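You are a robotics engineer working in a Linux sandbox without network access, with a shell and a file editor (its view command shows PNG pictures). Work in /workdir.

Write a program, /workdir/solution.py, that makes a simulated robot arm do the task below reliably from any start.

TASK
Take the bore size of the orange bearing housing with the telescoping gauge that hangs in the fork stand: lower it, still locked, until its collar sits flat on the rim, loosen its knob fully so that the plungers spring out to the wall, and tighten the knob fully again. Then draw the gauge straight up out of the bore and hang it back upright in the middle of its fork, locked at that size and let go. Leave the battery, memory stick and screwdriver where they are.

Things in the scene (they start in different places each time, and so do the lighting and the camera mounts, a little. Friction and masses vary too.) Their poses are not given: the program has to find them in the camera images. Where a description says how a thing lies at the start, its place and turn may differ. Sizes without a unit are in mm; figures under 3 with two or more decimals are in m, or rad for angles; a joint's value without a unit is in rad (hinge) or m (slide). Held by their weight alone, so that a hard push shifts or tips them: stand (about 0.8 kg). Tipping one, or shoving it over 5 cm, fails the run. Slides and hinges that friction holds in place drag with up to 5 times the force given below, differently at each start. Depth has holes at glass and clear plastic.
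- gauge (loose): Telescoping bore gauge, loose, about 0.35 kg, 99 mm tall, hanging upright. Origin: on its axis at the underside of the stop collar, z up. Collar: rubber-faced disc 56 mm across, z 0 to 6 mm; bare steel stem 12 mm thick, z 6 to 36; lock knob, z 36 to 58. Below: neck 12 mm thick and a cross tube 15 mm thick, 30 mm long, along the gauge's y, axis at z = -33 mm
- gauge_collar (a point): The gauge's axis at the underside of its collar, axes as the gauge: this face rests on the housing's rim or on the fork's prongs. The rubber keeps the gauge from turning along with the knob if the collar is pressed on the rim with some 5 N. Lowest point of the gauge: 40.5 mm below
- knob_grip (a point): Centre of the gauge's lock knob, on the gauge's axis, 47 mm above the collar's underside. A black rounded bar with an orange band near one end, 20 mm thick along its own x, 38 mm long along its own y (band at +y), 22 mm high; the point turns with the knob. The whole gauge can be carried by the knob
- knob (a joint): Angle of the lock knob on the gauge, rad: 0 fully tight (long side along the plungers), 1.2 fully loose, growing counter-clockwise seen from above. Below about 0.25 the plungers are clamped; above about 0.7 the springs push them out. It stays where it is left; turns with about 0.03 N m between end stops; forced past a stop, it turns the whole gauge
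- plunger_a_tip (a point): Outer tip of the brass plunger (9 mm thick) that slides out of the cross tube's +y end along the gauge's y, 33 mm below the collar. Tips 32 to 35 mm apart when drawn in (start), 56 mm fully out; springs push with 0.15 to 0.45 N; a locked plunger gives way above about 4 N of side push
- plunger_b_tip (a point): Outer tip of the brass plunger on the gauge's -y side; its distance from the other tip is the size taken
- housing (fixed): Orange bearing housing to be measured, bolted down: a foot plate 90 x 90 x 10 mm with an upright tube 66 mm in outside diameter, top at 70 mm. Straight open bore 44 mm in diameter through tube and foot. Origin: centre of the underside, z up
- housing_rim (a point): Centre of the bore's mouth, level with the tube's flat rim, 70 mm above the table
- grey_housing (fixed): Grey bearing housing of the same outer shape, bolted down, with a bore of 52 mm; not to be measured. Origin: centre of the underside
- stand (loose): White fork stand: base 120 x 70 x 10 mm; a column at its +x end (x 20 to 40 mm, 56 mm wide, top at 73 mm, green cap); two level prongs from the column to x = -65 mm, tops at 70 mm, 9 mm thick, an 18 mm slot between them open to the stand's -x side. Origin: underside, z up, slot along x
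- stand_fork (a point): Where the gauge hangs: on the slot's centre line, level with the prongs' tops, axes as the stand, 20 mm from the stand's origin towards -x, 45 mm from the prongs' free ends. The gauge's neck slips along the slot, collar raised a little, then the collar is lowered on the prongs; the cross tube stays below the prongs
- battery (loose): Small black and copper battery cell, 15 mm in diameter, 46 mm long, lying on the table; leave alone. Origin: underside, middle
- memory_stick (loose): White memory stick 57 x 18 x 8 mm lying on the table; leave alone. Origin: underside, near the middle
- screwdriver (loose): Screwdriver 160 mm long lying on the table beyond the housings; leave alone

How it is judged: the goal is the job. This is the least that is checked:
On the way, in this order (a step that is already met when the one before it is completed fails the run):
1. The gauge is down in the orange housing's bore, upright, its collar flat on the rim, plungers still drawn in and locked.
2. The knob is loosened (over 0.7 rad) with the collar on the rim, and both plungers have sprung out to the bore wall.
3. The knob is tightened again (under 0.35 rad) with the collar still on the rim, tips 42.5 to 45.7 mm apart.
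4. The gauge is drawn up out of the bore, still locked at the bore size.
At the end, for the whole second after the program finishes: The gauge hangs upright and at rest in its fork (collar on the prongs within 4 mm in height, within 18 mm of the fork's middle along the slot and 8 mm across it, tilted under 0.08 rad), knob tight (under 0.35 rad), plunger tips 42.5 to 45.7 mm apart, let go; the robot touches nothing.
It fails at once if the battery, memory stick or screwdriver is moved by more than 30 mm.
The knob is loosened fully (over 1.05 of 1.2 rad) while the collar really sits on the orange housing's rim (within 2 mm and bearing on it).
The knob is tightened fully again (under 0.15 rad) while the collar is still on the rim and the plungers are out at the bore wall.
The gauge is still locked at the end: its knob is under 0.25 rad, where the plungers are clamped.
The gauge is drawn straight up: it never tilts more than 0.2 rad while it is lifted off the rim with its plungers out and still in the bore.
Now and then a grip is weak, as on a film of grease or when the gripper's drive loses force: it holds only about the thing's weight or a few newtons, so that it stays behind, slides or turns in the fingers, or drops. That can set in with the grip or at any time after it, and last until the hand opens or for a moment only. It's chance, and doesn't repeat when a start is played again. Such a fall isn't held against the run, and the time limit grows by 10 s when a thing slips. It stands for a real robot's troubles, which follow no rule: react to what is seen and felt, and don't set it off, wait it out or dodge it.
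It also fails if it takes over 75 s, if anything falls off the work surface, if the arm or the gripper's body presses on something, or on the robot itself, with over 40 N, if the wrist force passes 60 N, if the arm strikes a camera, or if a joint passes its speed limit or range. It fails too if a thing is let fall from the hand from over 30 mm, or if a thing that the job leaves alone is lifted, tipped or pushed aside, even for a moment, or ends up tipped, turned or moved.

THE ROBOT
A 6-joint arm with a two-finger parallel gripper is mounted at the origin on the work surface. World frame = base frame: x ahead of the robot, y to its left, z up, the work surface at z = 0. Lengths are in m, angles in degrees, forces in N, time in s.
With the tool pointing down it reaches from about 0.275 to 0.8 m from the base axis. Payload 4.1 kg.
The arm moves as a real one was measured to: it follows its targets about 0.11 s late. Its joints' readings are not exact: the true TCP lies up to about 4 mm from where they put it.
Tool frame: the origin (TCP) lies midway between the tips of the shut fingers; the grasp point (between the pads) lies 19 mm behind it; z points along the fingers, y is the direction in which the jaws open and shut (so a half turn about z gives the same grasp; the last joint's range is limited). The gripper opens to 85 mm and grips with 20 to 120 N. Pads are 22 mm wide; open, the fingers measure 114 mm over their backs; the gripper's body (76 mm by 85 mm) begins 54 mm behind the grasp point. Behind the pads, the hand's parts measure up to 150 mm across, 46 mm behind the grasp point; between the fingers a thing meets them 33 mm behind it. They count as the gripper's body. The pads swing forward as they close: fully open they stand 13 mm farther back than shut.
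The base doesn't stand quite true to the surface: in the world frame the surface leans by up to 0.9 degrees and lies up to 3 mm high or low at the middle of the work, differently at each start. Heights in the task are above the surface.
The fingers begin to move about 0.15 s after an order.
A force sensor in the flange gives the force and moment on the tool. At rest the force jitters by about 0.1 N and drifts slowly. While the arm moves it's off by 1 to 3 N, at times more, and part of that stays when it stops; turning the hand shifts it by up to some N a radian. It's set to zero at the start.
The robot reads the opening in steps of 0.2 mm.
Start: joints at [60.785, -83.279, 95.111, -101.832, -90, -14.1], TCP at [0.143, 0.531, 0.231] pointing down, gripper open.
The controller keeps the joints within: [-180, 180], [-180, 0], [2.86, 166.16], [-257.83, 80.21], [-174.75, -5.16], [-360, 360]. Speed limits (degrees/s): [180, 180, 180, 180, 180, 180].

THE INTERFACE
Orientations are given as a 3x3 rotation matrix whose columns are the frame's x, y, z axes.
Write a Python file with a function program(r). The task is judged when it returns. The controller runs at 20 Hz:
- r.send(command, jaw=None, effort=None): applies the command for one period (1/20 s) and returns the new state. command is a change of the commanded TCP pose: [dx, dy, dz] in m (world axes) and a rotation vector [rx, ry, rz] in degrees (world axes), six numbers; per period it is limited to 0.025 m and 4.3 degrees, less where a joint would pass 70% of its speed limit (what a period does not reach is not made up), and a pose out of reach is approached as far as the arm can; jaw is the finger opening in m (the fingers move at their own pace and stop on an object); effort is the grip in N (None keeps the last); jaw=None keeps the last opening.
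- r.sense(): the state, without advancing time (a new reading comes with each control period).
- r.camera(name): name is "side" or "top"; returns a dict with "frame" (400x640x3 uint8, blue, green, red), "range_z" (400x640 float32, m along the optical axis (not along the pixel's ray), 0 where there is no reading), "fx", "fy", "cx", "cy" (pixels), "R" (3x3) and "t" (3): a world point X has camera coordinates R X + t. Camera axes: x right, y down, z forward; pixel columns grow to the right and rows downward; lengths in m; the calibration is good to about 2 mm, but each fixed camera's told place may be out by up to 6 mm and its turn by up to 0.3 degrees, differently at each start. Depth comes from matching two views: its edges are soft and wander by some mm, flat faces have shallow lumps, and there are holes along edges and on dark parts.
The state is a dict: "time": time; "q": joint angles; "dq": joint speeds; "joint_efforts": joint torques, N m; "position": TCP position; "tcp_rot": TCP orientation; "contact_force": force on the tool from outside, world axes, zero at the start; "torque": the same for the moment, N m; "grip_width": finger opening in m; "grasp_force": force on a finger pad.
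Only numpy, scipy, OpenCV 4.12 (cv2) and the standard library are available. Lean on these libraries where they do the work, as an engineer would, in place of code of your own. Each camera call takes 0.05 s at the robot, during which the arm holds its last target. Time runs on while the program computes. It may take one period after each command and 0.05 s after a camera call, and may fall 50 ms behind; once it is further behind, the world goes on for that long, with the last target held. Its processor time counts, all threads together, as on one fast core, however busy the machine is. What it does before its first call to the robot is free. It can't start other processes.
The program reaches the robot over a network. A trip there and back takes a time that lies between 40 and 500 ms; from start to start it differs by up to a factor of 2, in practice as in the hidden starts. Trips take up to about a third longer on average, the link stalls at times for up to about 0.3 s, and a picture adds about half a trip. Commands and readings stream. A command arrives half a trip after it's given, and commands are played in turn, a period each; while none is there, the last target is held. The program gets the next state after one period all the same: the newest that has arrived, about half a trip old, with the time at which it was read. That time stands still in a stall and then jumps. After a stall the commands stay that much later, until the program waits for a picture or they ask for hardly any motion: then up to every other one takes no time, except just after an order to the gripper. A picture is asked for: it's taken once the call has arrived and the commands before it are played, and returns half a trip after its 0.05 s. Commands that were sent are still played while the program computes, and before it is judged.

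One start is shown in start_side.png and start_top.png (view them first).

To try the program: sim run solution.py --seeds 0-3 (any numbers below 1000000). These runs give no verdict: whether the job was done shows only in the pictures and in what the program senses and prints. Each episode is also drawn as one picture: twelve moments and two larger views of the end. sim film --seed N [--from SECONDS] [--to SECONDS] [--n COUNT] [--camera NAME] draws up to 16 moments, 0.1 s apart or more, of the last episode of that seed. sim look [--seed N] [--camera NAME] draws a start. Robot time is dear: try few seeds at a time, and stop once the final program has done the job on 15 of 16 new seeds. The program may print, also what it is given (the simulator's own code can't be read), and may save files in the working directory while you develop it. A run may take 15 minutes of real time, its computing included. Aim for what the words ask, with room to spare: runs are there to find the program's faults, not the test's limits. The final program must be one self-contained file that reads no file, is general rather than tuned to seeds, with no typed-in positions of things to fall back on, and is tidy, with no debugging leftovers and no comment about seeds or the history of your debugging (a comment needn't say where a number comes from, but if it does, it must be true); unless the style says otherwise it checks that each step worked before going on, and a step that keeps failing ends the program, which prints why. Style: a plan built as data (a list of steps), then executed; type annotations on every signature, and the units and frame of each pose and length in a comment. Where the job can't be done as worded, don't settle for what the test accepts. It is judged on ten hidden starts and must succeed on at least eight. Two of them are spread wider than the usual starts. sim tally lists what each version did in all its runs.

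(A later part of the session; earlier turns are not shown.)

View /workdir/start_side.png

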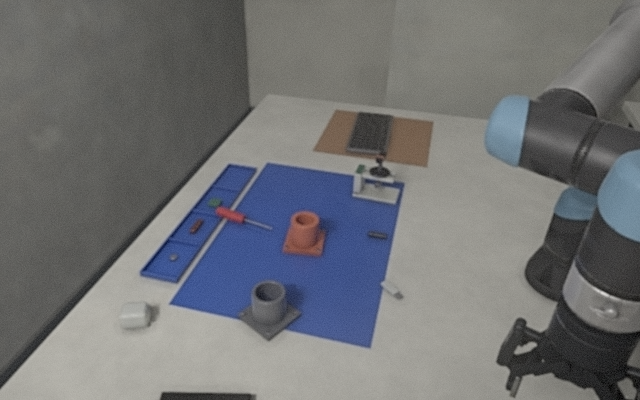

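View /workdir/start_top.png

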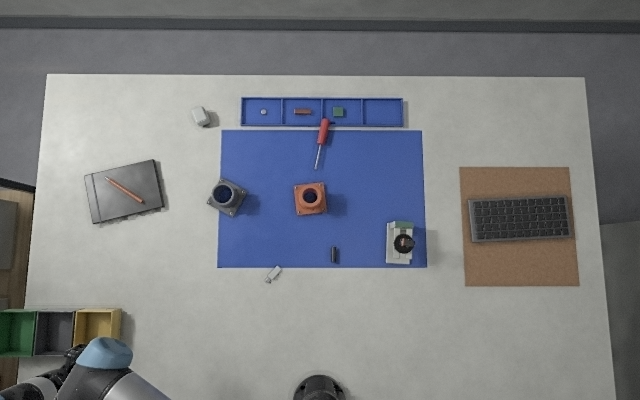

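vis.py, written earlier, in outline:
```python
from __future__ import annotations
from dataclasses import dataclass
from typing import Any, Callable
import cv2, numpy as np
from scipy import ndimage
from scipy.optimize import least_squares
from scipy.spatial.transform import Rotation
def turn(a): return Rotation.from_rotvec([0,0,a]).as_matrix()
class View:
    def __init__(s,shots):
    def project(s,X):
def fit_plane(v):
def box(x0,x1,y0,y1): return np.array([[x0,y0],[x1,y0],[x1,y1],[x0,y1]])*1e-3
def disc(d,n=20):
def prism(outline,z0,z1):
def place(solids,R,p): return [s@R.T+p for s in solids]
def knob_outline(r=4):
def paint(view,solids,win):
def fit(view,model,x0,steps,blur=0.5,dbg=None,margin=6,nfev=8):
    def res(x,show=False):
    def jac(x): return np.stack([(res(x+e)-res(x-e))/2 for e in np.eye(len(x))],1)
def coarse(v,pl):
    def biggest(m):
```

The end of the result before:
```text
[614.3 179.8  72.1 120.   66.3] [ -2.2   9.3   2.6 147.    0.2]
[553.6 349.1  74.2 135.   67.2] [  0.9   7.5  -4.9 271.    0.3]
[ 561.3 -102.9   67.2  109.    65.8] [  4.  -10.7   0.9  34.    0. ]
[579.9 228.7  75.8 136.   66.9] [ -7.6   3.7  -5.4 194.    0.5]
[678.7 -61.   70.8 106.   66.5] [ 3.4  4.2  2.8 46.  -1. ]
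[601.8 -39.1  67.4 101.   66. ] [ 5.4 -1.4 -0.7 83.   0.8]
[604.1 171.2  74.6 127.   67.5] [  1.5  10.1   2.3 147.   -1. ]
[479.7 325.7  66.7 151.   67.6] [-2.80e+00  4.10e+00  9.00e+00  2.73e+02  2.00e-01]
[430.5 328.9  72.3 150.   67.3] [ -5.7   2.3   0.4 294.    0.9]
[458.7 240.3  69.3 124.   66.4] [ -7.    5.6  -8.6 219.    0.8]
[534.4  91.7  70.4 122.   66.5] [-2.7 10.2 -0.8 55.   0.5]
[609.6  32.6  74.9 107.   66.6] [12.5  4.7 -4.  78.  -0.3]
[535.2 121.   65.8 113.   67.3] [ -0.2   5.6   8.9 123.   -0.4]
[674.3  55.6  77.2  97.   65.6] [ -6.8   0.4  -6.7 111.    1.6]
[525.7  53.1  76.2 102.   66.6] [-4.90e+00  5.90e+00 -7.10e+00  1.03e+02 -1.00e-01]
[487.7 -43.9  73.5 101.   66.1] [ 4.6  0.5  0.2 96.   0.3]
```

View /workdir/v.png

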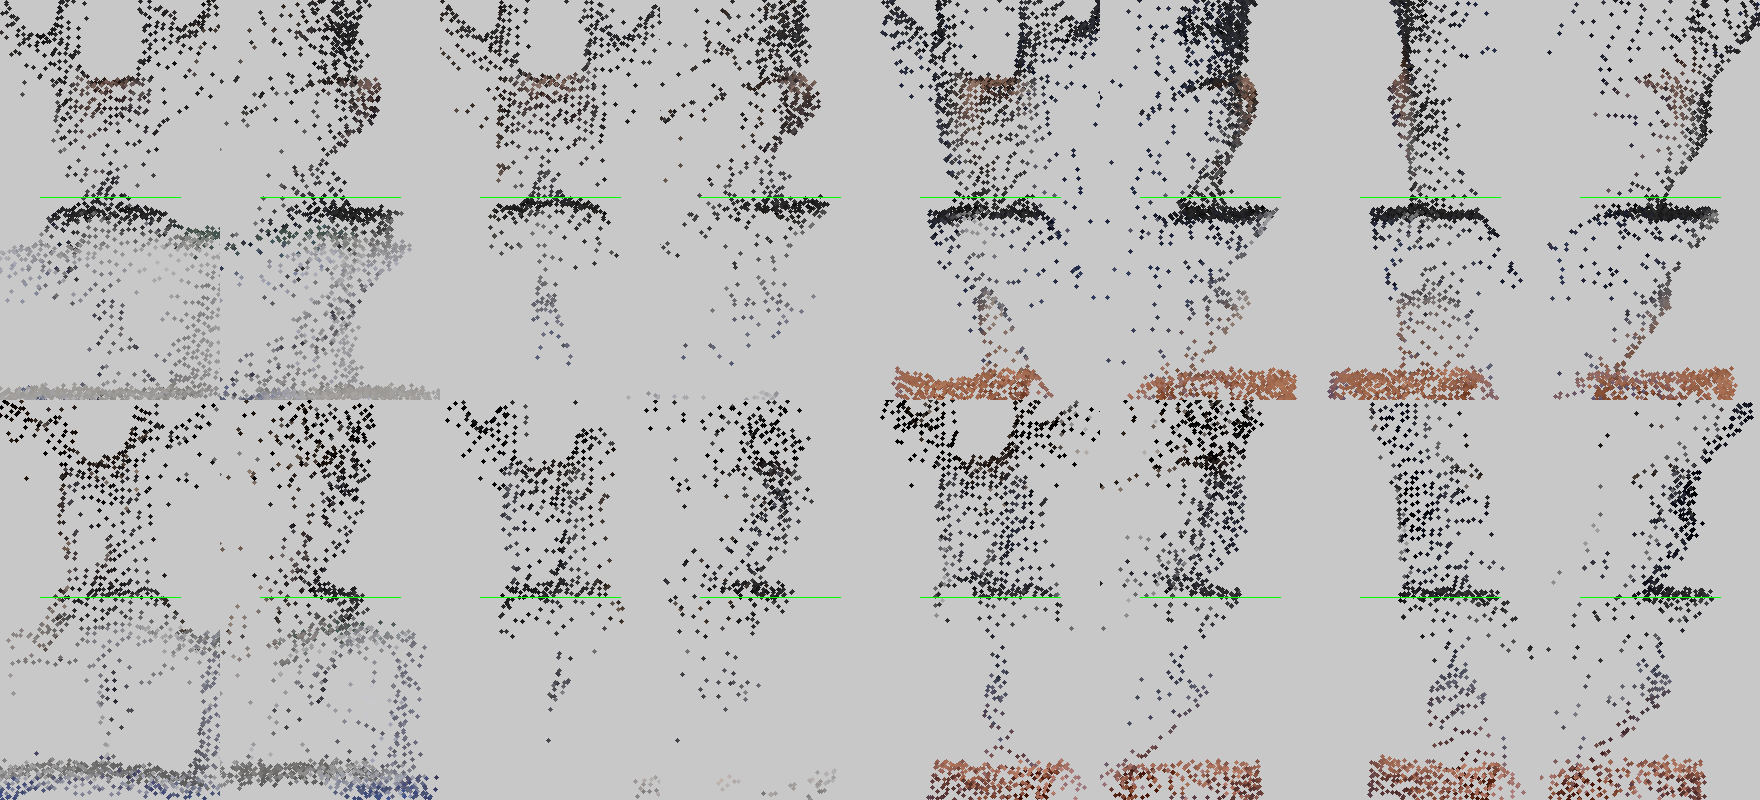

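```bash
cd /workdir; cat > t3.py <<'E'
from vis import *
import pickle,glob,time
dbg=[]
for f in sorted(glob.glob('data/g*.pkl')):
    d=pickle.load(open(f,'rb')); t0=time.process_time()
    v=View(d['top']); pl=fit_plane(v)
    rim,kc,ky,cc,H=coarse(v,pl)
    on=lambda x,y,h,pl=pl: np.array([x,y,pl@[x,y,1]+h])
    b,g,r=np.moveaxis(v.image,-1,0)
    rays=v.cloud-v.eye
    m=(np.linalg.norm(v.cloud[...,:2]-rim,axis=-1)<0.07)&(H<0.02)&(r>1.25*g)&(r>1.4*b)
    q=v.cloud[m][:,:2]-rim; z=(q[:,0]+1j*q[:,1]); yaw=np.angle(-np.sum(z**4))/4
    def model(x):
        p=on(x[0],x[1],0); sh=(v.eye-p)[:2]/(v.eye-p)[2]*0.07
        fl=disc(44)+sh; fl*=np.minimum(1,0.022/np.linalg.norm(fl,axis=1))[:,None]
        return place(HOUSING[:1],turn(x[2]),p)+place(HOUSING[1:]+[prism(fl,69.9,70)],np.eye(3),p)
    x,e=fit(v,model,np.r_[rim,yaw],np.array([1e-3,1e-3,.02]),dbg=dbg)
    print(np.round(rim*1e3),np.round((x[:2]-rim)*1e3,1),round(np.degrees(x[2]-yaw),1),round(e,1))
def tile(a):
    o=np.zeros((56,52,3),np.uint8); a=np.clip(a,0,255)[:56,:52]; o[:a.shape[0],:a.shape[1]]=a; return cv2.resize(o,None,fx=4,fy=4,interpolation=cv2.INTER_NEAREST)
T=[np.hstack([tile(a),tile(b)]) for a,b in dbg]
cv2.imwrite('v.png',np.vstack([np.hstack(T[i:i+4]) for i in range(0,16,4)]))
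E
OMP_NUM_THREADS=1 python3 t3.py
```

View /workdir/v.png

```text
[614. 180.] [ 1.4 -0.1] -0.7 13.9
[554. 350.] [0.5 3. ] -1.0 13.0
[ 561. -103.] [ 2.4 -0.1] 0.9 17.5
[580. 229.] [0.6 1.1] -0.5 16.5
[679. -61.] [1.1 0.6] 0.5 15.4
[602. -39.] [ 0.2 -0.3] 0.1 13.7
[604. 171.] [0.1 1.5] 2.6 16.0
[480. 326.] [-0.4  1.2] -0.0 17.2
[430. 329.] [-0.4  2.4] 1.5 11.8
[458. 241.] [-0.1  1.7] -1.1 19.1
[535.  92.] [0.1 1.3] -0.1 12.1
[610.  33.] [1.3 1.6] 0.0 17.1
[535. 121.] [0.9 0.4] 0.4 19.9
[674.  56.] [0.6 0.7] -0.1 15.4
[526.  53.] [0.9 0.5] 0.7 15.5
[488. -44.] [0.7 1.2] -0.3 14.9
```

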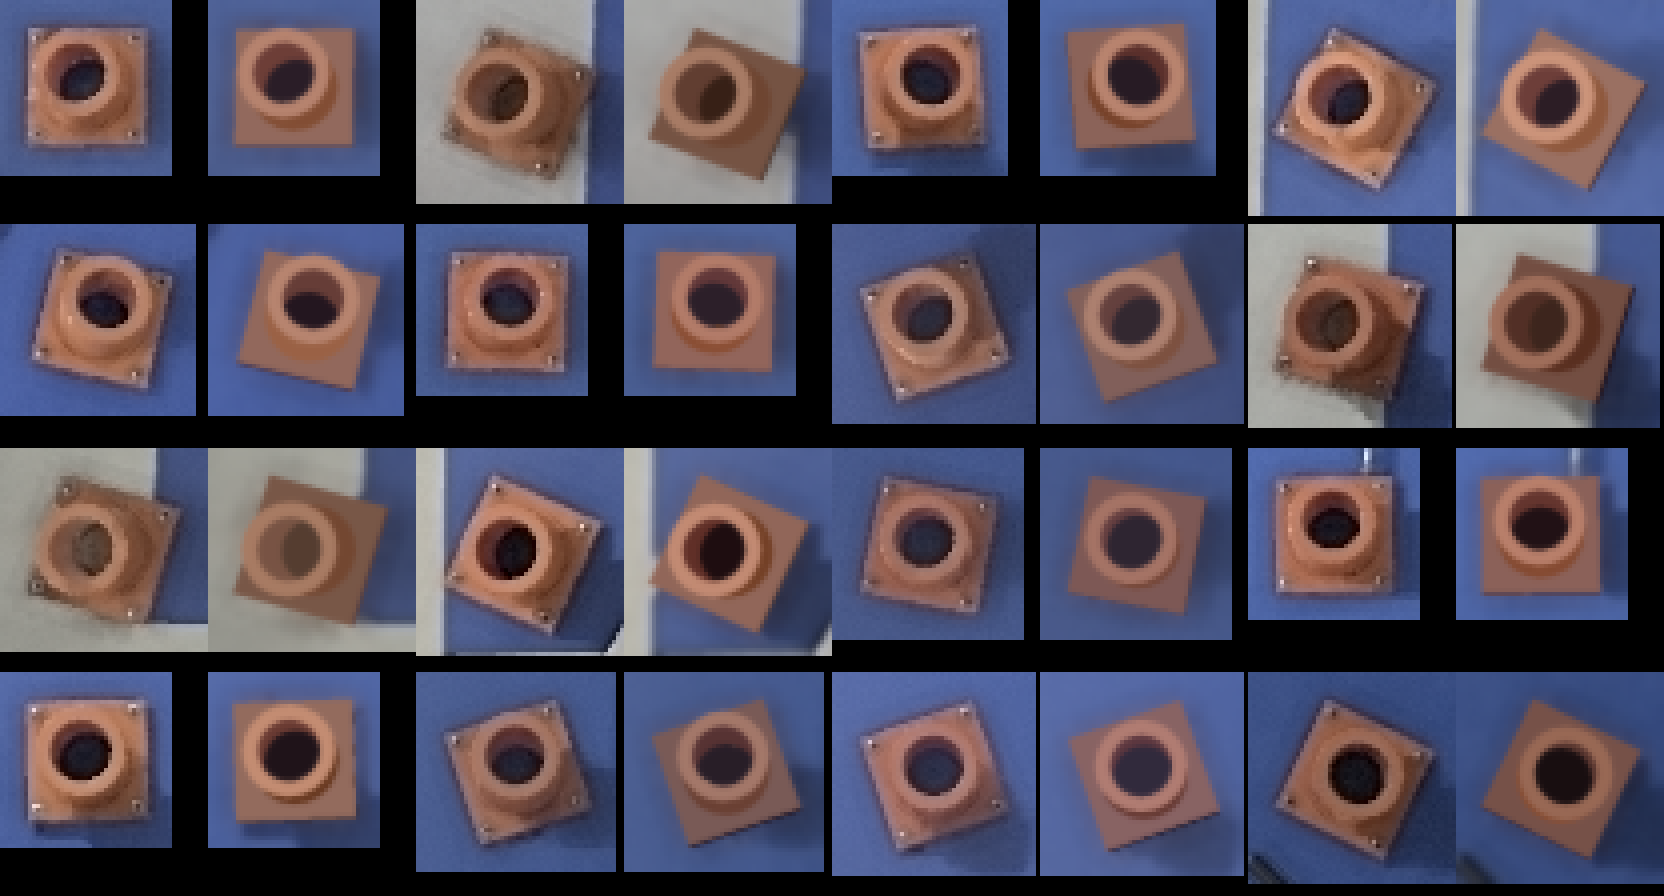

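```bash
cd /workdir; cat > solution.py <<'E'
"""Take the orange housing's bore size with the telescoping gauge and hang the gauge back.

Units are m, rad, s, N and N m unless a comment says otherwise. "World" is the robot's base
frame as the arm's own readings give it; "as seen" is the same frame as one camera gives it,
which is some mm off until the hand has felt the housing.
"""
from __future__ import annotations

from collections import Counter, deque
from dataclasses import dataclass, field
from typing import Any, Callable

import cv2
import numpy as np
from scipy import ndimage
from scipy.optimize import least_squares
from scipy.spatial.transform import Rotation

Array = np.ndarray
MM = 1e-3
PERIOD = 0.05                # s, one control period

# The things; lengths in m.
REST_HEIGHT = 70 * MM        # rim and prong tops, above the table
BORE_RADIUS = 22 * MM
RIM_RADIUS = 27.5 * MM       # middle of the rim's ring
FORK_X = -20 * MM            # fork's middle, along the stand's x
COLLAR_TOP = 6 * MM          # gauge frame, z
KNOB_THICKNESS = 20 * MM
KNOB_TRAVEL = 1.2            # rad, stop to stop

# How they are handled; lengths in m.
GRIP_HEIGHT = 22 * MM        # TCP above the collar's underside
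JAW_OPEN = 50 * MM
GRIP_FORCE = 60.0            # N
PRESS_FORCE = 18.0           # N, collar on the rim while the knob turns
SLOT_LIFT = 7 * MM           # collar above the prongs while the neck is in the slot
SLOT_RUN = 78 * MM           # fork's middle to where the plungers are clear of the prongs
CARRY_LIFT = 70 * MM         # collar above rim and prongs on the way between them
SENSOR_LEVER = 0.26          # wrist sensor to where side forces act, along the tool's z
YIELD = 0.015 * MM           # m per N and period by which the hand gives way to a force
MAX_TRIES = 3                # per step


class Fault(Exception):
    """A step did not work; the message says what was seen or felt."""


def turn(angle: float) -> Array:
    """Rotation by `angle` (rad) about z."""
    return Rotation.from_rotvec([0.0, 0.0, angle]).as_matrix()


def unit(vector: Array) -> Array:
    return vector / np.linalg.norm(vector)


def across(vector: Array, axis: Array) -> Array:
    """The part of `vector` (or of each row) at right angles to the unit vector `axis`."""
    return vector - np.multiply.outer(vector @ axis, axis)


# ---------------------------------------------------------------------------- shape models

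def box(x0: float, x1: float, y0: float, y1: float) -> Array:
    """Rectangular outline; mm."""
    return np.array([[x0, y0], [x1, y0], [x1, y1], [x0, y1]], float)


def disc(diameter: float) -> Array:
    """Round outline about the origin; mm."""
    angles = np.linspace(0, 2 * np.pi, 24, endpoint=False)
    return np.c_[np.cos(angles), np.sin(angles)] * diameter / 2


def prism(outline: Array, z0: float, z1: float) -> Array:
    """Convex solid from mm measures: its bottom and top corners, (2, n, 3) in m."""
    return np.array([np.c_[outline, np.full(len(outline), z)] for z in (z0, z1)]) * MM


def placed(solids: list[Array], yaw: float, origin: Array) -> list[Array]:
    """The solids turned by `yaw` (rad) and moved to `origin` (m)."""
    rot = turn(yaw)
    return [solid @ rot.T + origin for solid in solids]


# Each in the thing's own frame, in the order in which the top camera sees them overlap.
KNOB_OUTLINE = np.array([[10, 17], [8, 19], [-8, 19], [-10, 17],
                         [-10, -17], [-8, -19], [8, -19], [10, -17]], float)  # mm
STAND = [prism(box(-80, 40, -35, 35), 0, 10), prism(box(-65, 20, -27, -9), 61, 70),
         prism(box(-65, 20, 9, 27), 61, 70), prism(box(20, 40, -28, 28), 10, 73),
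         prism(box(21, 39, -25, 25), 73, 73)]
GAUGE = [prism(disc(56), 0, 6), prism(disc(12), 6, 36), prism(KNOB_OUTLINE, 36, 58),
         prism(box(-10, 10, 12, 16.5), 58, 58)]
FOOT = [prism(box(-45, 45, -45, 45), 0, 10)]
TUBE = [prism(disc(66), 10, 70), prism(disc(44), 70, 70)]


# ---------------------------------------------------------------------------------- vision

class View:
    """The mean of some pictures from one camera. All places are in m, as seen."""

    def __init__(self, shots: list[dict[str, Any]], table: Array | None = None) -> None:
        shot = shots[0]
        self.image = np.mean([s["frame"] for s in shots], axis=0, dtype=np.float32)
        depths = np.array([s["range_z"] for s in shots])
        count = (depths > 0).sum(axis=0)
        depth = np.where(count > 0, depths.sum(axis=0) / np.maximum(count, 1), np.nan)
        self.lens = np.array([[shot["fx"], 0, shot["cx"]], [0, shot["fy"], shot["cy"]], [0, 0, 1]])
        self.rot, self.shift = np.array(shot["R"]), np.array(shot["t"])
        self.eye = -self.rot.T @ self.shift
        row, col = np.indices(depth.shape)
        rays = np.dstack([col, row, np.ones(depth.shape)]) @ (np.linalg.inv(self.lens).T @ self.rot)
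        self.cloud = self.eye + rays * depth[..., None]
        x, y, z = np.moveaxis(self.cloud, -1, 0)
        self.in_reach = (x > 0.25) & (np.hypot(x, y) < 0.85) & (np.abs(y) < 0.5)
        self.table = self._fit_table() if table is None else table  # z = table . (x, y, 1)
        self.height = z - (self.table[0] * x + self.table[1] * y + self.table[2])

    def _fit_table(self) -> Array:
        points = self.cloud[self.in_reach & (np.abs(self.cloud[..., 2]) < 35 * MM)][::5]
        points = points[(points[:, 0] < 0.75) & (np.abs(points[:, 1]) < 0.36)]
        design = np.c_[points[:, :2], np.ones(len(points))]
        flat = np.ones(len(points), bool)
        for tolerance in (10 * MM, 6 * MM, 4 * MM, 4 * MM):
            plane = np.linalg.lstsq(design[flat], points[flat, 2], rcond=None)[0]
            flat = np.abs(design @ plane - points[:, 2]) < tolerance
        return plane

    def above_table(self, xy: Array, height: float) -> Array:
        """The point `height` (m) above the table at `xy` (m)."""
        return np.r_[xy, self.table @ np.r_[xy, 1.0] + height]

    def between(self, low: float, high: float) -> Array:
        """Mask of the pixels within reach that lie `low` to `high` (m) above the table."""
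        return self.in_reach & (self.height > low) & (self.height < high)

    def near(self, point: Array, radius: float) -> Array:
        """Mask of the pixels within `radius` (m) of the vertical through `point` (m)."""
        return np.linalg.norm(self.cloud[..., :2] - point[:2], axis=-1) < radius

    def orange(self) -> Array:
        blue, green, red = np.moveaxis(self.image, -1, 0)
        return (red > 1.25 * green) & (red > 1.4 * blue)

    def green(self) -> Array:
        blue, green, red = np.moveaxis(self.image, -1, 0)
        return (green > 1.1 * red) & (green > blue)

    def blob(self, mask: Array, least: int, what: str) -> Array:
        """Points of the mask's largest patch, which must have `least` pixels."""
        labels, _ = ndimage.label(mask, np.ones((3, 3)))
        sizes = np.bincount(labels.ravel(), minlength=2)[1:]
        if sizes.max() < least:
            raise Fault(f"{what} is not to be seen")
        return self.cloud[labels == 1 + sizes.argmax()]

    def project(self, points: Array) -> Array:
        """Pixel (column, row) of each point."""
        scaled = (points @ self.rot.T + self.shift) @ self.lens.T
        return scaled[..., :2] / scaled[..., 2:]

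    def match(self, model: Callable[[Array], list[Array]], guess: Array, steps: Array) -> Array:
        """Refine the pose parameters `guess` until a drawing of `model` matches the picture.

        Each solid's top and sides get the colour that fits best, so lighting doesn't matter.
        `steps` holds a small change of each parameter, in the parameter's own unit.
        """
        fine = 4  # samples per pixel and direction
        solids = model(guess)
        corners = self.project(np.vstack([solid.reshape(-1, 3) for solid in solids]))
        low, high = corners.min(axis=0).astype(int) - 6, corners.max(axis=0).astype(int) + 7
        (cols, rows), faces = high - low, 2 * len(solids) + 1
        crop = self.image[low[1]:high[1], low[0]:high[0]]
        pixel_of = np.kron(np.arange(rows * cols).reshape(rows, cols), np.ones((fine, fine), int))

        def coverage(params: Array) -> Array:
            labels = np.zeros(pixel_of.shape, np.uint8)
            for index, solid in enumerate(model(params)):
                ends = np.rint(((self.project(solid) - low + 0.5) * fine - 0.5) * 16).astype(np.int32)
                cv2.fillConvexPoly(labels, cv2.convexHull(ends.reshape(-1, 2)), 2 * index + 1, shift=4)
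                cv2.fillConvexPoly(labels, ends[1], 2 * index + 2, shift=4)
            share = np.bincount((pixel_of * faces + labels).ravel(), minlength=rows * cols * faces)
            return cv2.GaussianBlur(share.reshape(rows, cols, faces) / fine ** 2, (0, 0), 0.5)

        outside = ndimage.distance_transform_edt(coverage(guess)[..., 0] > 0.5)
        nearest = ndimage.distance_transform_edt(outside < 2.5, return_indices=True)[1]
        used = outside < 3
        backdrop = cv2.GaussianBlur(crop[tuple(nearest)], (0, 0), 0.8)[used]

        def misfit(change: Array) -> Array:
            share = coverage(guess + change * steps)[used]
            own, rest = share[:, 1:], crop[used] - share[:, :1] * backdrop
            colours = np.linalg.solve(own.T @ own + 0.01 * np.eye(faces - 1), own.T @ rest)
            return (own @ colours - rest).ravel()

        def slopes(change: Array) -> Array:
            return np.stack([misfit(change + e) - misfit(change - e) for e in np.eye(len(guess))], 1) / 2

        best = least_squares(misfit, np.zeros(len(guess)), slopes, loss="soft_l1", f_scale=12,
                             x_scale=3, max_nfev=8)
        return guess + best.x * steps


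def rough_rim(view: View) -> Array:
    """Centre of the orange housing's mouth from depth; m, as seen."""
    ring = view.blob(view.between(60 * MM, 85 * MM) & view.orange(), 30, "the orange housing")[:, :2]
    centre = least_squares(lambda xy: np.linalg.norm(ring - xy, axis=1) - RIM_RADIUS,
                           ring.mean(axis=0), loss="soft_l1", f_scale=3 * MM).x
    return view.above_table(centre, REST_HEIGHT)


def find_rim(top: View) -> Array:
    """Centre of the orange housing's mouth from its outline; m, as seen."""
    rim = rough_rim(top)
    foot = top.cloud[top.between(-10 * MM, 20 * MM) & top.near(rim, 70 * MM) & top.orange()] - rim
    yaw = np.angle(-np.sum((foot[:, 0] + 1j * foot[:, 1]) ** 4)) / 4
    sight = top.eye - rim
    floor = disc(44) + sight[:2] / sight[2] * REST_HEIGHT / MM  # mm: the table, through the bore
    floor *= np.minimum(1, BORE_RADIUS / MM / np.linalg.norm(floor, axis=1))[:, None]

    def model(pose: Array) -> list[Array]:
        origin = top.above_table(pose[:2], 0)
        return placed(FOOT, pose[2], origin) + placed(TUBE + [prism(floor, 70, 70)], 0, origin)

    pose = top.match(model, np.r_[rim[:2], yaw], np.array([MM, MM, 0.02]))
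    return top.above_table(pose[:2], REST_HEIGHT)


@dataclass
class Pose:
    """An upright thing's place (m) and its turn about the vertical (rad)."""
    place: Array
    yaw: float


def rough_knob(top: View, where: Array) -> Pose:
    """Collar centre and knob turn (as seen) of a gauge standing at rest height within a mask."""
    knob = top.blob(top.between(108 * MM, 145 * MM) & where, 25, "the upright gauge")
    centre = knob[:, :2].mean(axis=0)
    long_side = np.linalg.eigh(np.cov(knob[:, :2].T))[1][:, 1]
    tint = top.image[..., 2] - top.image[..., 0]
    face = top.between(108 * MM, 145 * MM) & top.near(centre, 25 * MM)
    if (top.cloud[face][:, :2] - centre) @ long_side @ (tint[face] - tint[face].mean()) < 0:
        long_side = -long_side  # the orange band marks the knob's +y end
    return Pose(top.above_table(centre, REST_HEIGHT), np.arctan2(-long_side[0], long_side[1]))


def find_fork_and_gauge(top: View) -> tuple[Pose, Pose]:
    """The fork's middle, and the collar and knob of the gauge hanging in it; as seen."""
    cap = top.blob(top.between(55 * MM, 90 * MM) & top.green(), 15, "the stand").mean(axis=0)
    gauge = rough_knob(top, top.near(cap, 0.11))
    slot = unit((cap - gauge.place)[:2])

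    def model(pose: Array) -> list[Array]:
        return (placed(STAND, pose[2], top.above_table(pose[:2], 0))
                + placed(GAUGE, pose[5], top.above_table(pose[3:5], REST_HEIGHT)))

    pose = np.r_[cap[:2] - 30 * MM * slot, np.arctan2(slot[1], slot[0]), gauge.place[:2], gauge.yaw]
    for _ in range(2):
        pose = top.match(model, pose, np.array([MM, MM, 0.02, MM, MM, 0.06]))
    fork = pose[:2] + FORK_X * turn(pose[2])[:2, 0]
    return (Pose(top.above_table(fork, REST_HEIGHT), pose[2]),
            Pose(top.above_table(pose[3:5], REST_HEIGHT), pose[5]))


# ------------------------------------------------------------------------------------- arm

class Arm:
    """Motion and feel. Places are TCP positions in m, rotations 3x3, both in the world frame."""

    def __init__(self, robot: Any) -> None:
        self.robot = robot
        self.readings = deque([robot.sense()], maxlen=4)
        self.goal = self.place.copy()                   # last commanded TCP position
        self.rot = self.readings[-1]["tcp_rot"].copy()  # last commanded TCP rotation
        self.fresh = True                               # False while the link stalls
        self.zero = np.zeros(6)                         # force and moment that count as none

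    @property
    def place(self) -> Array:
        return self.readings[-1]["position"]

    @property
    def opening(self) -> float:
        return self.readings[-1]["grip_width"]

    def wrench(self, count: int = 1) -> Array:
        """Force and moment (world axes) since the last tare, over the last `count` readings."""
        recent = list(self.readings)[-count:]
        return np.mean([np.r_[s["contact_force"], s["torque"]] for s in recent], axis=0) - self.zero

    def force(self, count: int = 1) -> Array:
        """Force on the tool's tip. Its sideways part is taken from the moment, which drifts less."""
        wrench, axis = self.wrench(count), self.rot[:, 2]
        return np.cross(wrench[3:], axis) / SENSOR_LEVER + axis * (wrench[:3] @ axis)

    def tare(self) -> None:
        self.zero = self.zero + self.wrench(4)

    def tick(self, goal: Array | None = None, rot: Array | None = None,
             jaw: float | None = None) -> None:
        """Command a pose and a finger opening (m) for one period; None keeps the last."""
        goal = self.goal if goal is None else goal
        rot = self.rot if rot is None else rot
        spin = Rotation.from_matrix(rot @ self.rot.T).as_rotvec(degrees=True)
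        state = self.robot.send(np.r_[goal - self.goal, spin], jaw, GRIP_FORCE)
        self.goal, self.rot = goal, rot
        self.fresh = state["time"] > self.readings[-1]["time"]
        if self.fresh:
            self.readings.append(state)

    def wait(self, seconds: float) -> None:
        """Hold still until the readings are `seconds` newer."""
        end = self.readings[-1]["time"] + seconds - PERIOD / 2
        while self.readings[-1]["time"] < end:
            self.tick()

    def settle(self) -> None:
        """Hold still until the arm has arrived and the last readings were all taken at rest."""
        for _ in range(30):
            self.tick()
            moved = np.linalg.norm(self.place - self.readings[0]["position"])
            spinning = np.abs(self.readings[-1]["dq"]).max() > 1.0  # degrees/s
            if moved < 0.3 * MM and not spinning and np.linalg.norm(self.place - self.goal) < 3 * MM:
                return

    def move(self, goal: Array, rot: Array | None = None, speed: float = 0.3) -> None:
        """Straight, smooth move through free space at a mean `speed` (m/s) or less."""
        start, start_rot = self.goal, self.rot
        spin = Rotation.from_matrix((start_rot if rot is None else rot) @ start_rot.T).as_rotvec()
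        length = np.linalg.norm(goal - start)
        seconds = max(length / speed, np.sqrt(length / 0.25), np.linalg.norm(spin) / 0.9, 0.15)
        for share in np.linspace(0, 1, int(np.ceil(seconds / PERIOD)) + 1)[1:]:
            share = share * share * (3 - 2 * share)
            self.tick(start + share * (goal - start),
                      Rotation.from_rotvec(share * spin).as_matrix() @ start_rot)

    def feel(self, way: Array, speed: float, limit: float, pliant: bool = False) -> bool:
        """Move by `way` (m) at `speed` (m/s); stop and return True if resisted by `limit` (N).

        The command never runs far ahead of the readings, which bounds the force when the link
        stalls. If `pliant`, the hand gives way to level forces across its path.
        """
        heading, length = unit(way), np.linalg.norm(way)
        start, lead, sent = self.place, 0.5 * MM + 0.22 * speed, 0.0
        for _ in range(int((3 * length / speed + 2) / PERIOD)):
            done, force = (self.place - start) @ heading, self.force()
            if -force @ heading > limit:
                self.tick(self.goal - heading * max(sent - done, 0))
                return True
            if done > length - 0.7 * MM:
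                return False
            step = np.clip(min(done + lead, length) - sent, 0, speed * PERIOD)
            sent += step
            aside = across(force * [1, 1, 0], heading) * YIELD if pliant and self.fresh else 0
            self.tick(self.goal + heading * step + aside)
        return True

    def set_jaw(self, opening: float) -> None:
        """Order a finger opening (m) and wait until the fingers are there or hold something."""
        self.tick(jaw=opening)
        for _ in range(40):
            self.tick()
            holding = opening == 0 and self.readings[-1]["grasp_force"] > GRIP_FORCE / 2
            if holding or abs(self.opening - opening) < MM:
                return

    def look(self, camera: str, count: int = 1, table: Array | None = None) -> View:
        return View([self.robot.camera(camera) for _ in range(count)], table)


# ----------------------------------------------------------------------------------- steps

@dataclass
class Job:
    """What is known so far. Places are in m and in the world frame."""
    arm: Arm
    level: Array = field(init=False)       # rotation from the table's axes to the world's
    rim: Array = field(init=False)         # centre of the bore's mouth
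    fork: Pose = field(init=False)         # the fork's middle; yaw of the slot
    gauge: Pose = field(init=False)        # collar and knob when last seen standing
    tables: dict[str, Array] = field(default_factory=dict)    # per camera: the plane as seen
    rims_seen: dict[str, Array] = field(default_factory=dict)  # per camera: `rim` as seen
    hold: float = GRIP_HEIGHT              # TCP above the collar's underside

    @property
    def up(self) -> Array:
        return self.level[:, 2]

    @property
    def slot(self) -> Array:
        """Unit vector along the slot, towards the column."""
        return self.level @ turn(self.fork.yaw)[:, 0]

    def correction(self, camera: str) -> Array:
        """What to add to a place as that camera sees it to get the world's."""
        return self.rim - self.rims_seen[camera]

    def pointing_down(self, yaw: float) -> Array:
        """Tool rotation square to the table whose jaws close along the direction `yaw` (rad)."""
        yaw = (yaw + np.pi / 2) % np.pi - np.pi / 2
        return self.level @ turn(yaw) @ np.array([[0, 1, 0], [1, 0, 0], [0, 0, -1.0]])

    def tcp_for(self, collar: Array, lift: float) -> Array:
        """TCP position that holds the collar `lift` above the point `collar`."""
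        return collar + self.up * (self.hold + lift)


def survey(job: Job) -> None:
    """Find the table, the orange housing, the fork and the gauge."""
    top, side = job.arm.look("top", 2), job.arm.look("side")
    job.tables = {"top": top.table, "side": side.table}
    job.rims_seen = {"top": find_rim(top), "side": rough_rim(side)}
    if np.linalg.norm(job.rims_seen["top"] - job.rims_seen["side"]) > 30 * MM:
        raise Fault("the two cameras disagree about the orange housing")
    job.rim = 0.6 * job.rims_seen["top"] + 0.4 * job.rims_seen["side"]
    slope = (top.table + side.table)[:2] / 2
    job.level = Rotation.from_rotvec([slope[1], -slope[0], 0]).as_matrix()
    job.fork, job.gauge = find_fork_and_gauge(top)


def feel_housing(job: Job) -> None:
    """Touch the rim and the bore's wall with the shut fingers, and correct the cameras by it."""
    arm, up = job.arm, job.up
    rot = job.pointing_down(job.gauge.yaw)
    arm.tick(jaw=0.0)
    on_ring = job.rim + RIM_RADIUS * rot[:, 0]
    arm.move(on_ring + up * 50 * MM, rot, speed=0.4)
    arm.move(on_ring + up * 9 * MM)
    arm.settle()
    arm.tare()
    if not arm.feel(-up * 22 * MM, 0.009, 4.0):
        raise Fault("the fingers found no rim where the cameras show it")
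    rim = job.rim + up * ((arm.place - job.rim) @ up)
    arm.move(arm.goal + up * 3 * MM)

    for dx, dy in ((0, 0), (7, 0), (-7, 0), (0, 7), (0, -7)):  # mm, tool frame
        arm.move(rim + rot @ [dx * MM, dy * MM, -2.5 * MM])
        arm.settle()
        if not arm.feel(-up * 9 * MM, 0.011, 4.0):
            break
        arm.move(arm.goal + up * 3 * MM)
    else:
        raise Fault("the fingers don't get into the bore")

    for axis in (rot[:, 0], rot[:, 1]):
        walls = []
        for heading in (axis, -axis):
            if not arm.feel(heading * 32 * MM, 0.016, 1.5):
                raise Fault("the fingers found no wall in the bore")
            walls.append(arm.place)
        centre = np.mean(walls, axis=0)
        arm.move(centre)
        arm.settle()
        print("DBG chord", np.linalg.norm(walls[0] - walls[1]) * 1e3)
    job.rim = rim + across(centre - rim, up)
    print("DBG corr", job.correction("top") * 1e3, job.correction("side") * 1e3)
    job.fork.place = job.fork.place + job.correction("top")
    job.gauge.place = job.gauge.place + job.correction("top")
    arm.move(job.rim + up * 85 * MM)


def check_grip(job: Job) -> None:
    if abs(job.arm.opening - KNOB_THICKNESS) > 2.5 * MM:
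        raise Fault(f"the fingers are {job.arm.opening / MM:.1f} mm apart, not on the knob")


def grip_knob(job: Job) -> None:
    """Come down on the standing gauge and close on the knob's flat sides."""
    arm = job.arm
    job.hold = GRIP_HEIGHT
    arm.tick(jaw=JAW_OPEN)
    arm.move(job.tcp_for(job.gauge.place, 60 * MM), job.pointing_down(job.gauge.yaw))
    arm.move(job.tcp_for(job.gauge.place, 0), speed=0.08)
    arm.settle()
    arm.tare()
    arm.set_jaw(0.0)
    arm.wait(0.1)
    check_grip(job)


def leave_fork(job: Job) -> None:
    """Raise the collar off the prongs and slip the neck out of the slot."""
    arm = job.arm
    arm.feel(job.up * SLOT_LIFT, 0.02, 10.0, pliant=True)
    arm.settle()
    print("DBG weight", arm.force(4))
    if -arm.force(4) @ job.up < 1.6:
        raise Fault("the gauge's weight did not come along")
    if arm.feel(-job.slot * SLOT_RUN, 0.06, 2.5, pliant=True):
        raise Fault("the gauge caught in the slot")
    check_grip(job)
    arm.move(arm.goal + job.up * (CARRY_LIFT - SLOT_LIFT))


def check_hold(job: Job) -> None:
    """See from the side how far below the TCP the collar hangs."""
    arm = job.arm
    arm.settle()
    check_grip(job)
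    side = arm.look("side", table=job.tables["side"])
    points = side.cloud.reshape(-1, 3) + job.correction("side") - arm.place
    drop, radius = -points @ job.up, np.linalg.norm(across(points, job.up), axis=1)
    drop = drop[(radius > 10 * MM) & (radius < 28 * MM) & (drop > 6 * MM) & (drop < 55 * MM)]
    if len(drop) < 25:
        raise Fault("the collar is not to be seen below the fingers")
    crowd = np.abs(drop[:, None] - drop) < 2.5 * MM
    hold = drop[crowd[crowd.sum(axis=1).argmax()]].mean() + COLLAR_TOP
    print("DBG hold", hold * 1e3, job.hold * 1e3, len(drop), crowd.sum(axis=1).max())
    if abs(hold - job.hold) > 5 * MM:
        print(f"the gauge has slid {(hold - job.hold) / MM:.0f} mm in the fingers")
        job.hold = hold


def carry_to_bore(job: Job) -> None:
    job.arm.move(job.tcp_for(job.rim, CARRY_LIFT))
    check_hold(job)


def bear(job: Job, press: float, rot: Array | None = None) -> None:
    """One period of pressing the collar down with `press` (N), free of side force."""
    arm = job.arm
    error = arm.force() - job.up * press
    step = (across(error, job.up) + 0.6 * job.up * (error @ job.up)) * YIELD
    arm.tick(arm.goal + step * arm.fresh, rot)


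def seat(job: Job) -> None:
    """Lower the locked gauge into the bore until the collar bears on the rim."""
    arm, up = job.arm, job.up
    arm.move(job.tcp_for(job.rim, 47 * MM))
    arm.settle()
    arm.tare()
    if arm.feel(-up * 14 * MM, 0.014, 4.0, True) or arm.feel(-up * 27 * MM, 0.025, 4.0, True):
        raise Fault("the gauge met something on its way into the bore")
    arm.settle()
    arm.tare()
    if not arm.feel(-up * 13 * MM, 0.007, 4.0):
        raise Fault("the collar found no rim")
    for _ in range(12):
        bear(job, PRESS_FORCE)
    print("DBG seat", (arm.place - job.tcp_for(job.rim, 0)) * 1e3, arm.force())


def turn_to_stop(job: Job, sense: int) -> float:
    """Turn the knob (+1 counter-clockwise from above) to its end stop; return the turn in rad."""
    arm, up = job.arm, job.up
    start, start_place, sent = arm.rot, arm.place, 0.0
    drags = []
    for _ in range(160):
        turned = sense * Rotation.from_matrix(arm.readings[-1]["tcp_rot"] @ start.T).as_rotvec() @ up
        drag = -sense * arm.wrench(2)[3:] @ up
        if turned > 0.15:
            drags.append(drag)
            if len(drags) > 4 and drag > np.median(drags[-16:]) + 0.1:
                print("DBG stop", turned, sent, np.median(drags), drag, (arm.place - start_place) * 1e3)
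                for _ in range(8):
                    bear(job, PRESS_FORCE)
                return turned
        if turned > KNOB_TRAVEL + 0.25:
            break
        rate = 0.7 if 0.05 < sent < KNOB_TRAVEL - 0.2 else 0.3  # rad/s
        sent += rate * PERIOD * arm.fresh
        bear(job, PRESS_FORCE, Rotation.from_rotvec(sense * sent * up).as_matrix() @ start)
    raise Fault("the knob's end stop was not felt")


def loosen(job: Job) -> None:
    turn_to_stop(job, +1)


def tighten(job: Job) -> None:
    travel = turn_to_stop(job, -1)
    if abs(travel - KNOB_TRAVEL) > 0.2:
        raise Fault(f"the knob turned {travel:.2f} rad from stop to stop")


def draw_out(job: Job) -> None:
    """Ease off and draw the gauge up the bore, giving way to the wall's push on the plungers."""
    arm, up = job.arm, job.up
    for _ in range(10):
        bear(job, 2.0)
    arm.feel(up * 4 * MM, 0.006, 12.0, pliant=True)
    if arm.feel(up * 38 * MM, 0.025, 8.0, pliant=True):
        raise Fault("the gauge sticks in the bore")
    check_grip(job)
    arm.move(arm.goal + up * (CARRY_LIFT - 42 * MM))


def carry_to_fork(job: Job) -> None:
    job.arm.move(job.tcp_for(job.fork.place - job.slot * SLOT_RUN, CARRY_LIFT))
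    check_hold(job)


def hang(job: Job) -> None:
    """Slip the neck into the slot and lower the collar on the prongs."""
    arm = job.arm
    arm.move(job.tcp_for(job.fork.place - job.slot * SLOT_RUN, SLOT_LIFT))
    arm.settle()
    arm.tare()
    if arm.feel(job.slot * SLOT_RUN, 0.045, 2.5, pliant=True):
        raise Fault("the gauge caught on the fork")
    arm.settle()
    arm.tare()
    if not arm.feel(-job.up * (SLOT_LIFT + 7 * MM), 0.007, 4.0):
        raise Fault("the collar found no prongs")
    print("DBG hang", (arm.place - job.tcp_for(job.fork.place, 0)) * 1e3)


def let_go(job: Job) -> None:
    """Open, clear the top camera's view and see that the gauge hangs in the fork's middle."""
    arm = job.arm
    arm.settle()
    arm.set_jaw(JAW_OPEN)
    arm.move(arm.goal + job.up * 70 * MM)
    arm.move(turn(0.55) @ arm.goal, turn(0.55) @ arm.rot, speed=0.4)
    arm.settle()
    fork, gauge = find_fork_and_gauge(arm.look("top", table=job.tables["top"]))
    along, aside, _ = turn(fork.yaw).T @ (gauge.place - fork.place)
    print("DBG end", along * 1e3, aside * 1e3, (fork.place + job.correction("top") - job.fork.place) * 1e3, gauge.yaw - job.gauge.yaw)
    if abs(along) > 10 * MM or abs(aside) > 6 * MM:
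        raise Fault("the gauge hangs off the fork's middle")


PLAN = [survey, feel_housing, grip_knob, leave_fork, carry_to_bore, seat, loosen, tighten, draw_out, carry_to_fork, hang, let_go]


def program(r: Any) -> None:
    job = Job(Arm(r))
    for step in PLAN:
        print(f"DBG {job.arm.readings[-1]['time']:.1f}", step.__name__)
        r.tag = step.__name__
        try:
            step(job)
        except Fault as fault:
            print("FAULT", fault)
            return
E
cat > wrap.py <<'E'

import pickle as _pk, time as _tm
np.set_printoptions(precision=2, suppress=True, linewidth=160)
class _Proxy:
    def __init__(s, r): s.r=r; s.log=[]; s.pics=[]; s.tag=''; s.cmd=r.sense()['position'].copy()
    def sense(s): return s.r.sense()
    def send(s, c, jaw=None, effort=None):
        st=s.r.send(c,jaw,effort); s.cmd=s.cmd+np.array(c[:3]); s.log.append(dict(st,cmd=s.cmd,tag=s.tag)); return st
    def camera(s, n):
        c=s.r.camera(n); s.pics.append((s.tag,n,c,s.r.sense())); return c
_program=program
def program(r):
    p=_Proxy(r); name=f'data/r{_tm.time_ns()%10**13//10**5}.pkl'; print('LOG',name)
    try: _program(p)
    finally: _pk.dump(dict(log=p.log,pics=p.pics),open(name,'wb'))
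E
cat > pl.py <<'E'
import pickle,sys,numpy as np,cv2
from scipy.spatial.transform import Rotation
def plot(f,t0=0,t1=99):
    L=[l for l in pickle.load(open(f,'rb'))['log'] if t0<=l['time']<=t1]
    t=np.array([l['time'] for l in L]); g=lambda k:np.array([l[k] for l in L])
    M=g('torque'); R=g('tcp_rot')
    ch=[('pos z mm',g('position')[:,2:]*1e3),('pos xy mm (rel)',(g('position')[:,:2]-np.median(g('position')[:,:2],0))*1e3),('side F from M',np.c_[-M[:,1],M[:,0]]/.26),('Fz',g('contact_force')[:,2:]),('Mz',M[:,2:]),('yaw',np.arctan2(R[:,1,1],R[:,0,1])[:,None]),('width, grasp',np.c_[g('grip_width')*1e3,g('grasp_force')])]
    W,H=1600,170; im=np.full((H*len(ch),W,3),255,np.uint8); X=lambda t_:(60+(t_-t[0])/(t[-1]-t[0])*(W-70))
    for s in range(int(t[0])+1,int(t[-1])+1): cv2.line(im,(int(X(s)),0),(int(X(s)),len(im)),(235,235,235)); cv2.putText(im,str(s),(int(X(s))-5,len(im)-3),0,.35,(0,0,0))
    for i in range(len(L)):
        if i==0 or L[i]['tag']!=L[i-1]['tag']: cv2.line(im,(int(X(t[i])),0),(int(X(t[i])),len(im)),(0,180,180)); cv2.putText(im,L[i]['tag'][:14],(int(X(t[i])),25+i%3*12),0,.4,(0,100,100))
    for k,(n,y) in enumerate(ch):
        lo,hi=y.min(),y.max()+1e-6; Y=lambda v:k*H+H-12-(v-lo)/(hi-lo)*(H-24)
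        for v in np.linspace(lo,hi,5): cv2.putText(im,f'{v:.2f}',(0,int(Y(v))+4),0,.38,(0,0,0)); cv2.line(im,(60,int(Y(v))),(W,int(Y(v))),(235,235,235))
        cv2.putText(im,n,(70,k*H+12),0,.45,(0,0,0))
        for j in range(y.shape[1]): cv2.polylines(im,[np.c_[X(t),Y(y[:,j])].astype(np.int32)],False,[(0,0,220),(0,150,0)][j],1,cv2.LINE_AA)
    cv2.imwrite('v.png',im)
if __name__=='__main__': plot(sys.argv[1],*map(float,sys.argv[2:]))
E
cat > t4.py <<'E'
import solution as S,pickle,glob,numpy as np,time
for f in sorted(glob.glob('data/g*.pkl')):
    d=pickle.load(open(f,'rb')); t0=time.process_time(); top=S.View(d['top']); side=S.View(d['side'][:1])
    a=S.find_rim(top); b=S.rough_rim(side); fk,g=S.find_fork_and_gauge(top)
    print(np.round(a*1e3),np.round((b-a)*1e3,1),np.round(S.turn(fk.yaw).T@(g.place-fk.place)*1e3,1),np.round(np.degrees([fk.yaw,g.yaw-fk.yaw]),1),round(time.process_time()-t0,2))
E
OMP_NUM_THREADS=1 python3 t4.py && cat solution.py wrap.py > dev.py && sim run dev.py --seeds 0-1
```

```text
[616. 180.  72.] [-3.4  9.4  2.5] [-4.3 -1.8 -0.1] [ 3.1 -7. ] 0.69
[555. 352.  74.] [-0.6  4.4 -4.9] [ 1.3 -2.1 -0. ] [-16.8 -18.1] 0.68
[ 564. -103.   67.] [ 1.4 -9.6  1. ] [-2.4 -1.2  0. ] [18.1  2.7] 0.53
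[580. 231.  76.] [-7.9  2.5 -5.3] [ 3.7 -1.  -0. ] [-19.8  18.2] 0.5
[680. -61.  71.] [1.5 5.1 2.8] [-1.4 -1.8 -0. ] [-11.6  20.3] 0.61
[602. -39.  68.] [ 6.  -1.1 -0.8] [ 2.5 -1.5 -0. ] [-17.3  -8.9] 0.57
[604. 173.  75.] [1.2 8.9 2.2] [ 5.4 -1.2 -0. ] [-5.1 -3.2] 0.63
[479. 327.  67.] [-2.5  3.3  9. ] [-3.9 -2.6 -0. ] [ -9.2 -22.9] 0.51
[430. 331.  72.] [-5.1  0.5  0.4] [ 2.9 -1.8 -0. ] [11.5 -4. ] 0.56
[458. 242.  69.] [-6.8  4.3 -8.7] [ 1.8 -0.4 -0. ] [11.2 17.8] 0.63
[535.  93.  70.] [-2.7  9.1 -0.6] [ 0.3 -2.6 -0. ] [-14.4  23.2] 0.56
[611.  34.  75.] [11.   3.6 -4. ] [-2.7 -0.8 -0. ] [-19.7 -13.8] 0.59
[536. 122.  66.] [-1.7  5.6  8.9] [-1.7 -2.2 -0. ] [-13.4 -15.1] 0.71
[675.  57.  77.] [-7.7  0.2 -6.8] [-2.6 -0.9  0. ] [ -9.7 -22.6] 0.77
[527.  53.  76.] [-6.   6.6 -7.1] [ 0.7 -3.9 -0.1] [-18.5  -0.5] 0.95
[489. -43.  74.] [2.5 0.3 0.2] [-0.2 -1.1  0. ] [14.4  9.9] 0.97
seed 0: ran (50.08 s, 0.22 s of it while the program computed)
  peaks (forces smoothed over 0.04 s; joint_speed as a share of its limit): {'wrist_N': 27.9, 'joint_speed': 0.35}
  printed:
    LOG data/r68642943.pkl
    DBG 0.0 survey
    DBG 0.0 feel_housing
    DBG chord 15.755305953771677
    DBG chord 21.623534039950457
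    DBG corr [-6.46  3.7   1.22] [1.3  1.68 6.64]
    DBG 24.0 grip_knob
    DBG 28.2 leave_fork
    DBG weight [ 0.1   0.21 -3.41]
    DBG 35.0 carry_to_bore
    DBG hold 26.14149843803775 22.0 202 113
    DBG 37.8 seat
    DBG seat [-8.51  5.64  2.98] [-2.83 -0.86  9.41]
    DBG 45.4 loosen
    FAULT the knob's end stop was not felt
seed 1: ran (8.6 s, 0.21 s of it while the program computed)
  peaks (forces smoothed over 0.04 s; joint_speed as a share of its limit): {'wrist_N': 1.38, 'joint_speed': 0.54}
  printed:
    LOG data/r68642551.pkl
    DBG 0.0 survey
    DBG 0.0 feel_housing
    FAULT the fingers found no rim where the cameras show it
seed 0 drawn, picture: /workdir/pics/film_20_0.png
seed 1 drawn, picture: /workdir/pics/film_20_1.png
2 run
```

```bash
cd /workdir; python3 pl.py data/r68642943.pkl 3 52
```

View /workdir/v.png

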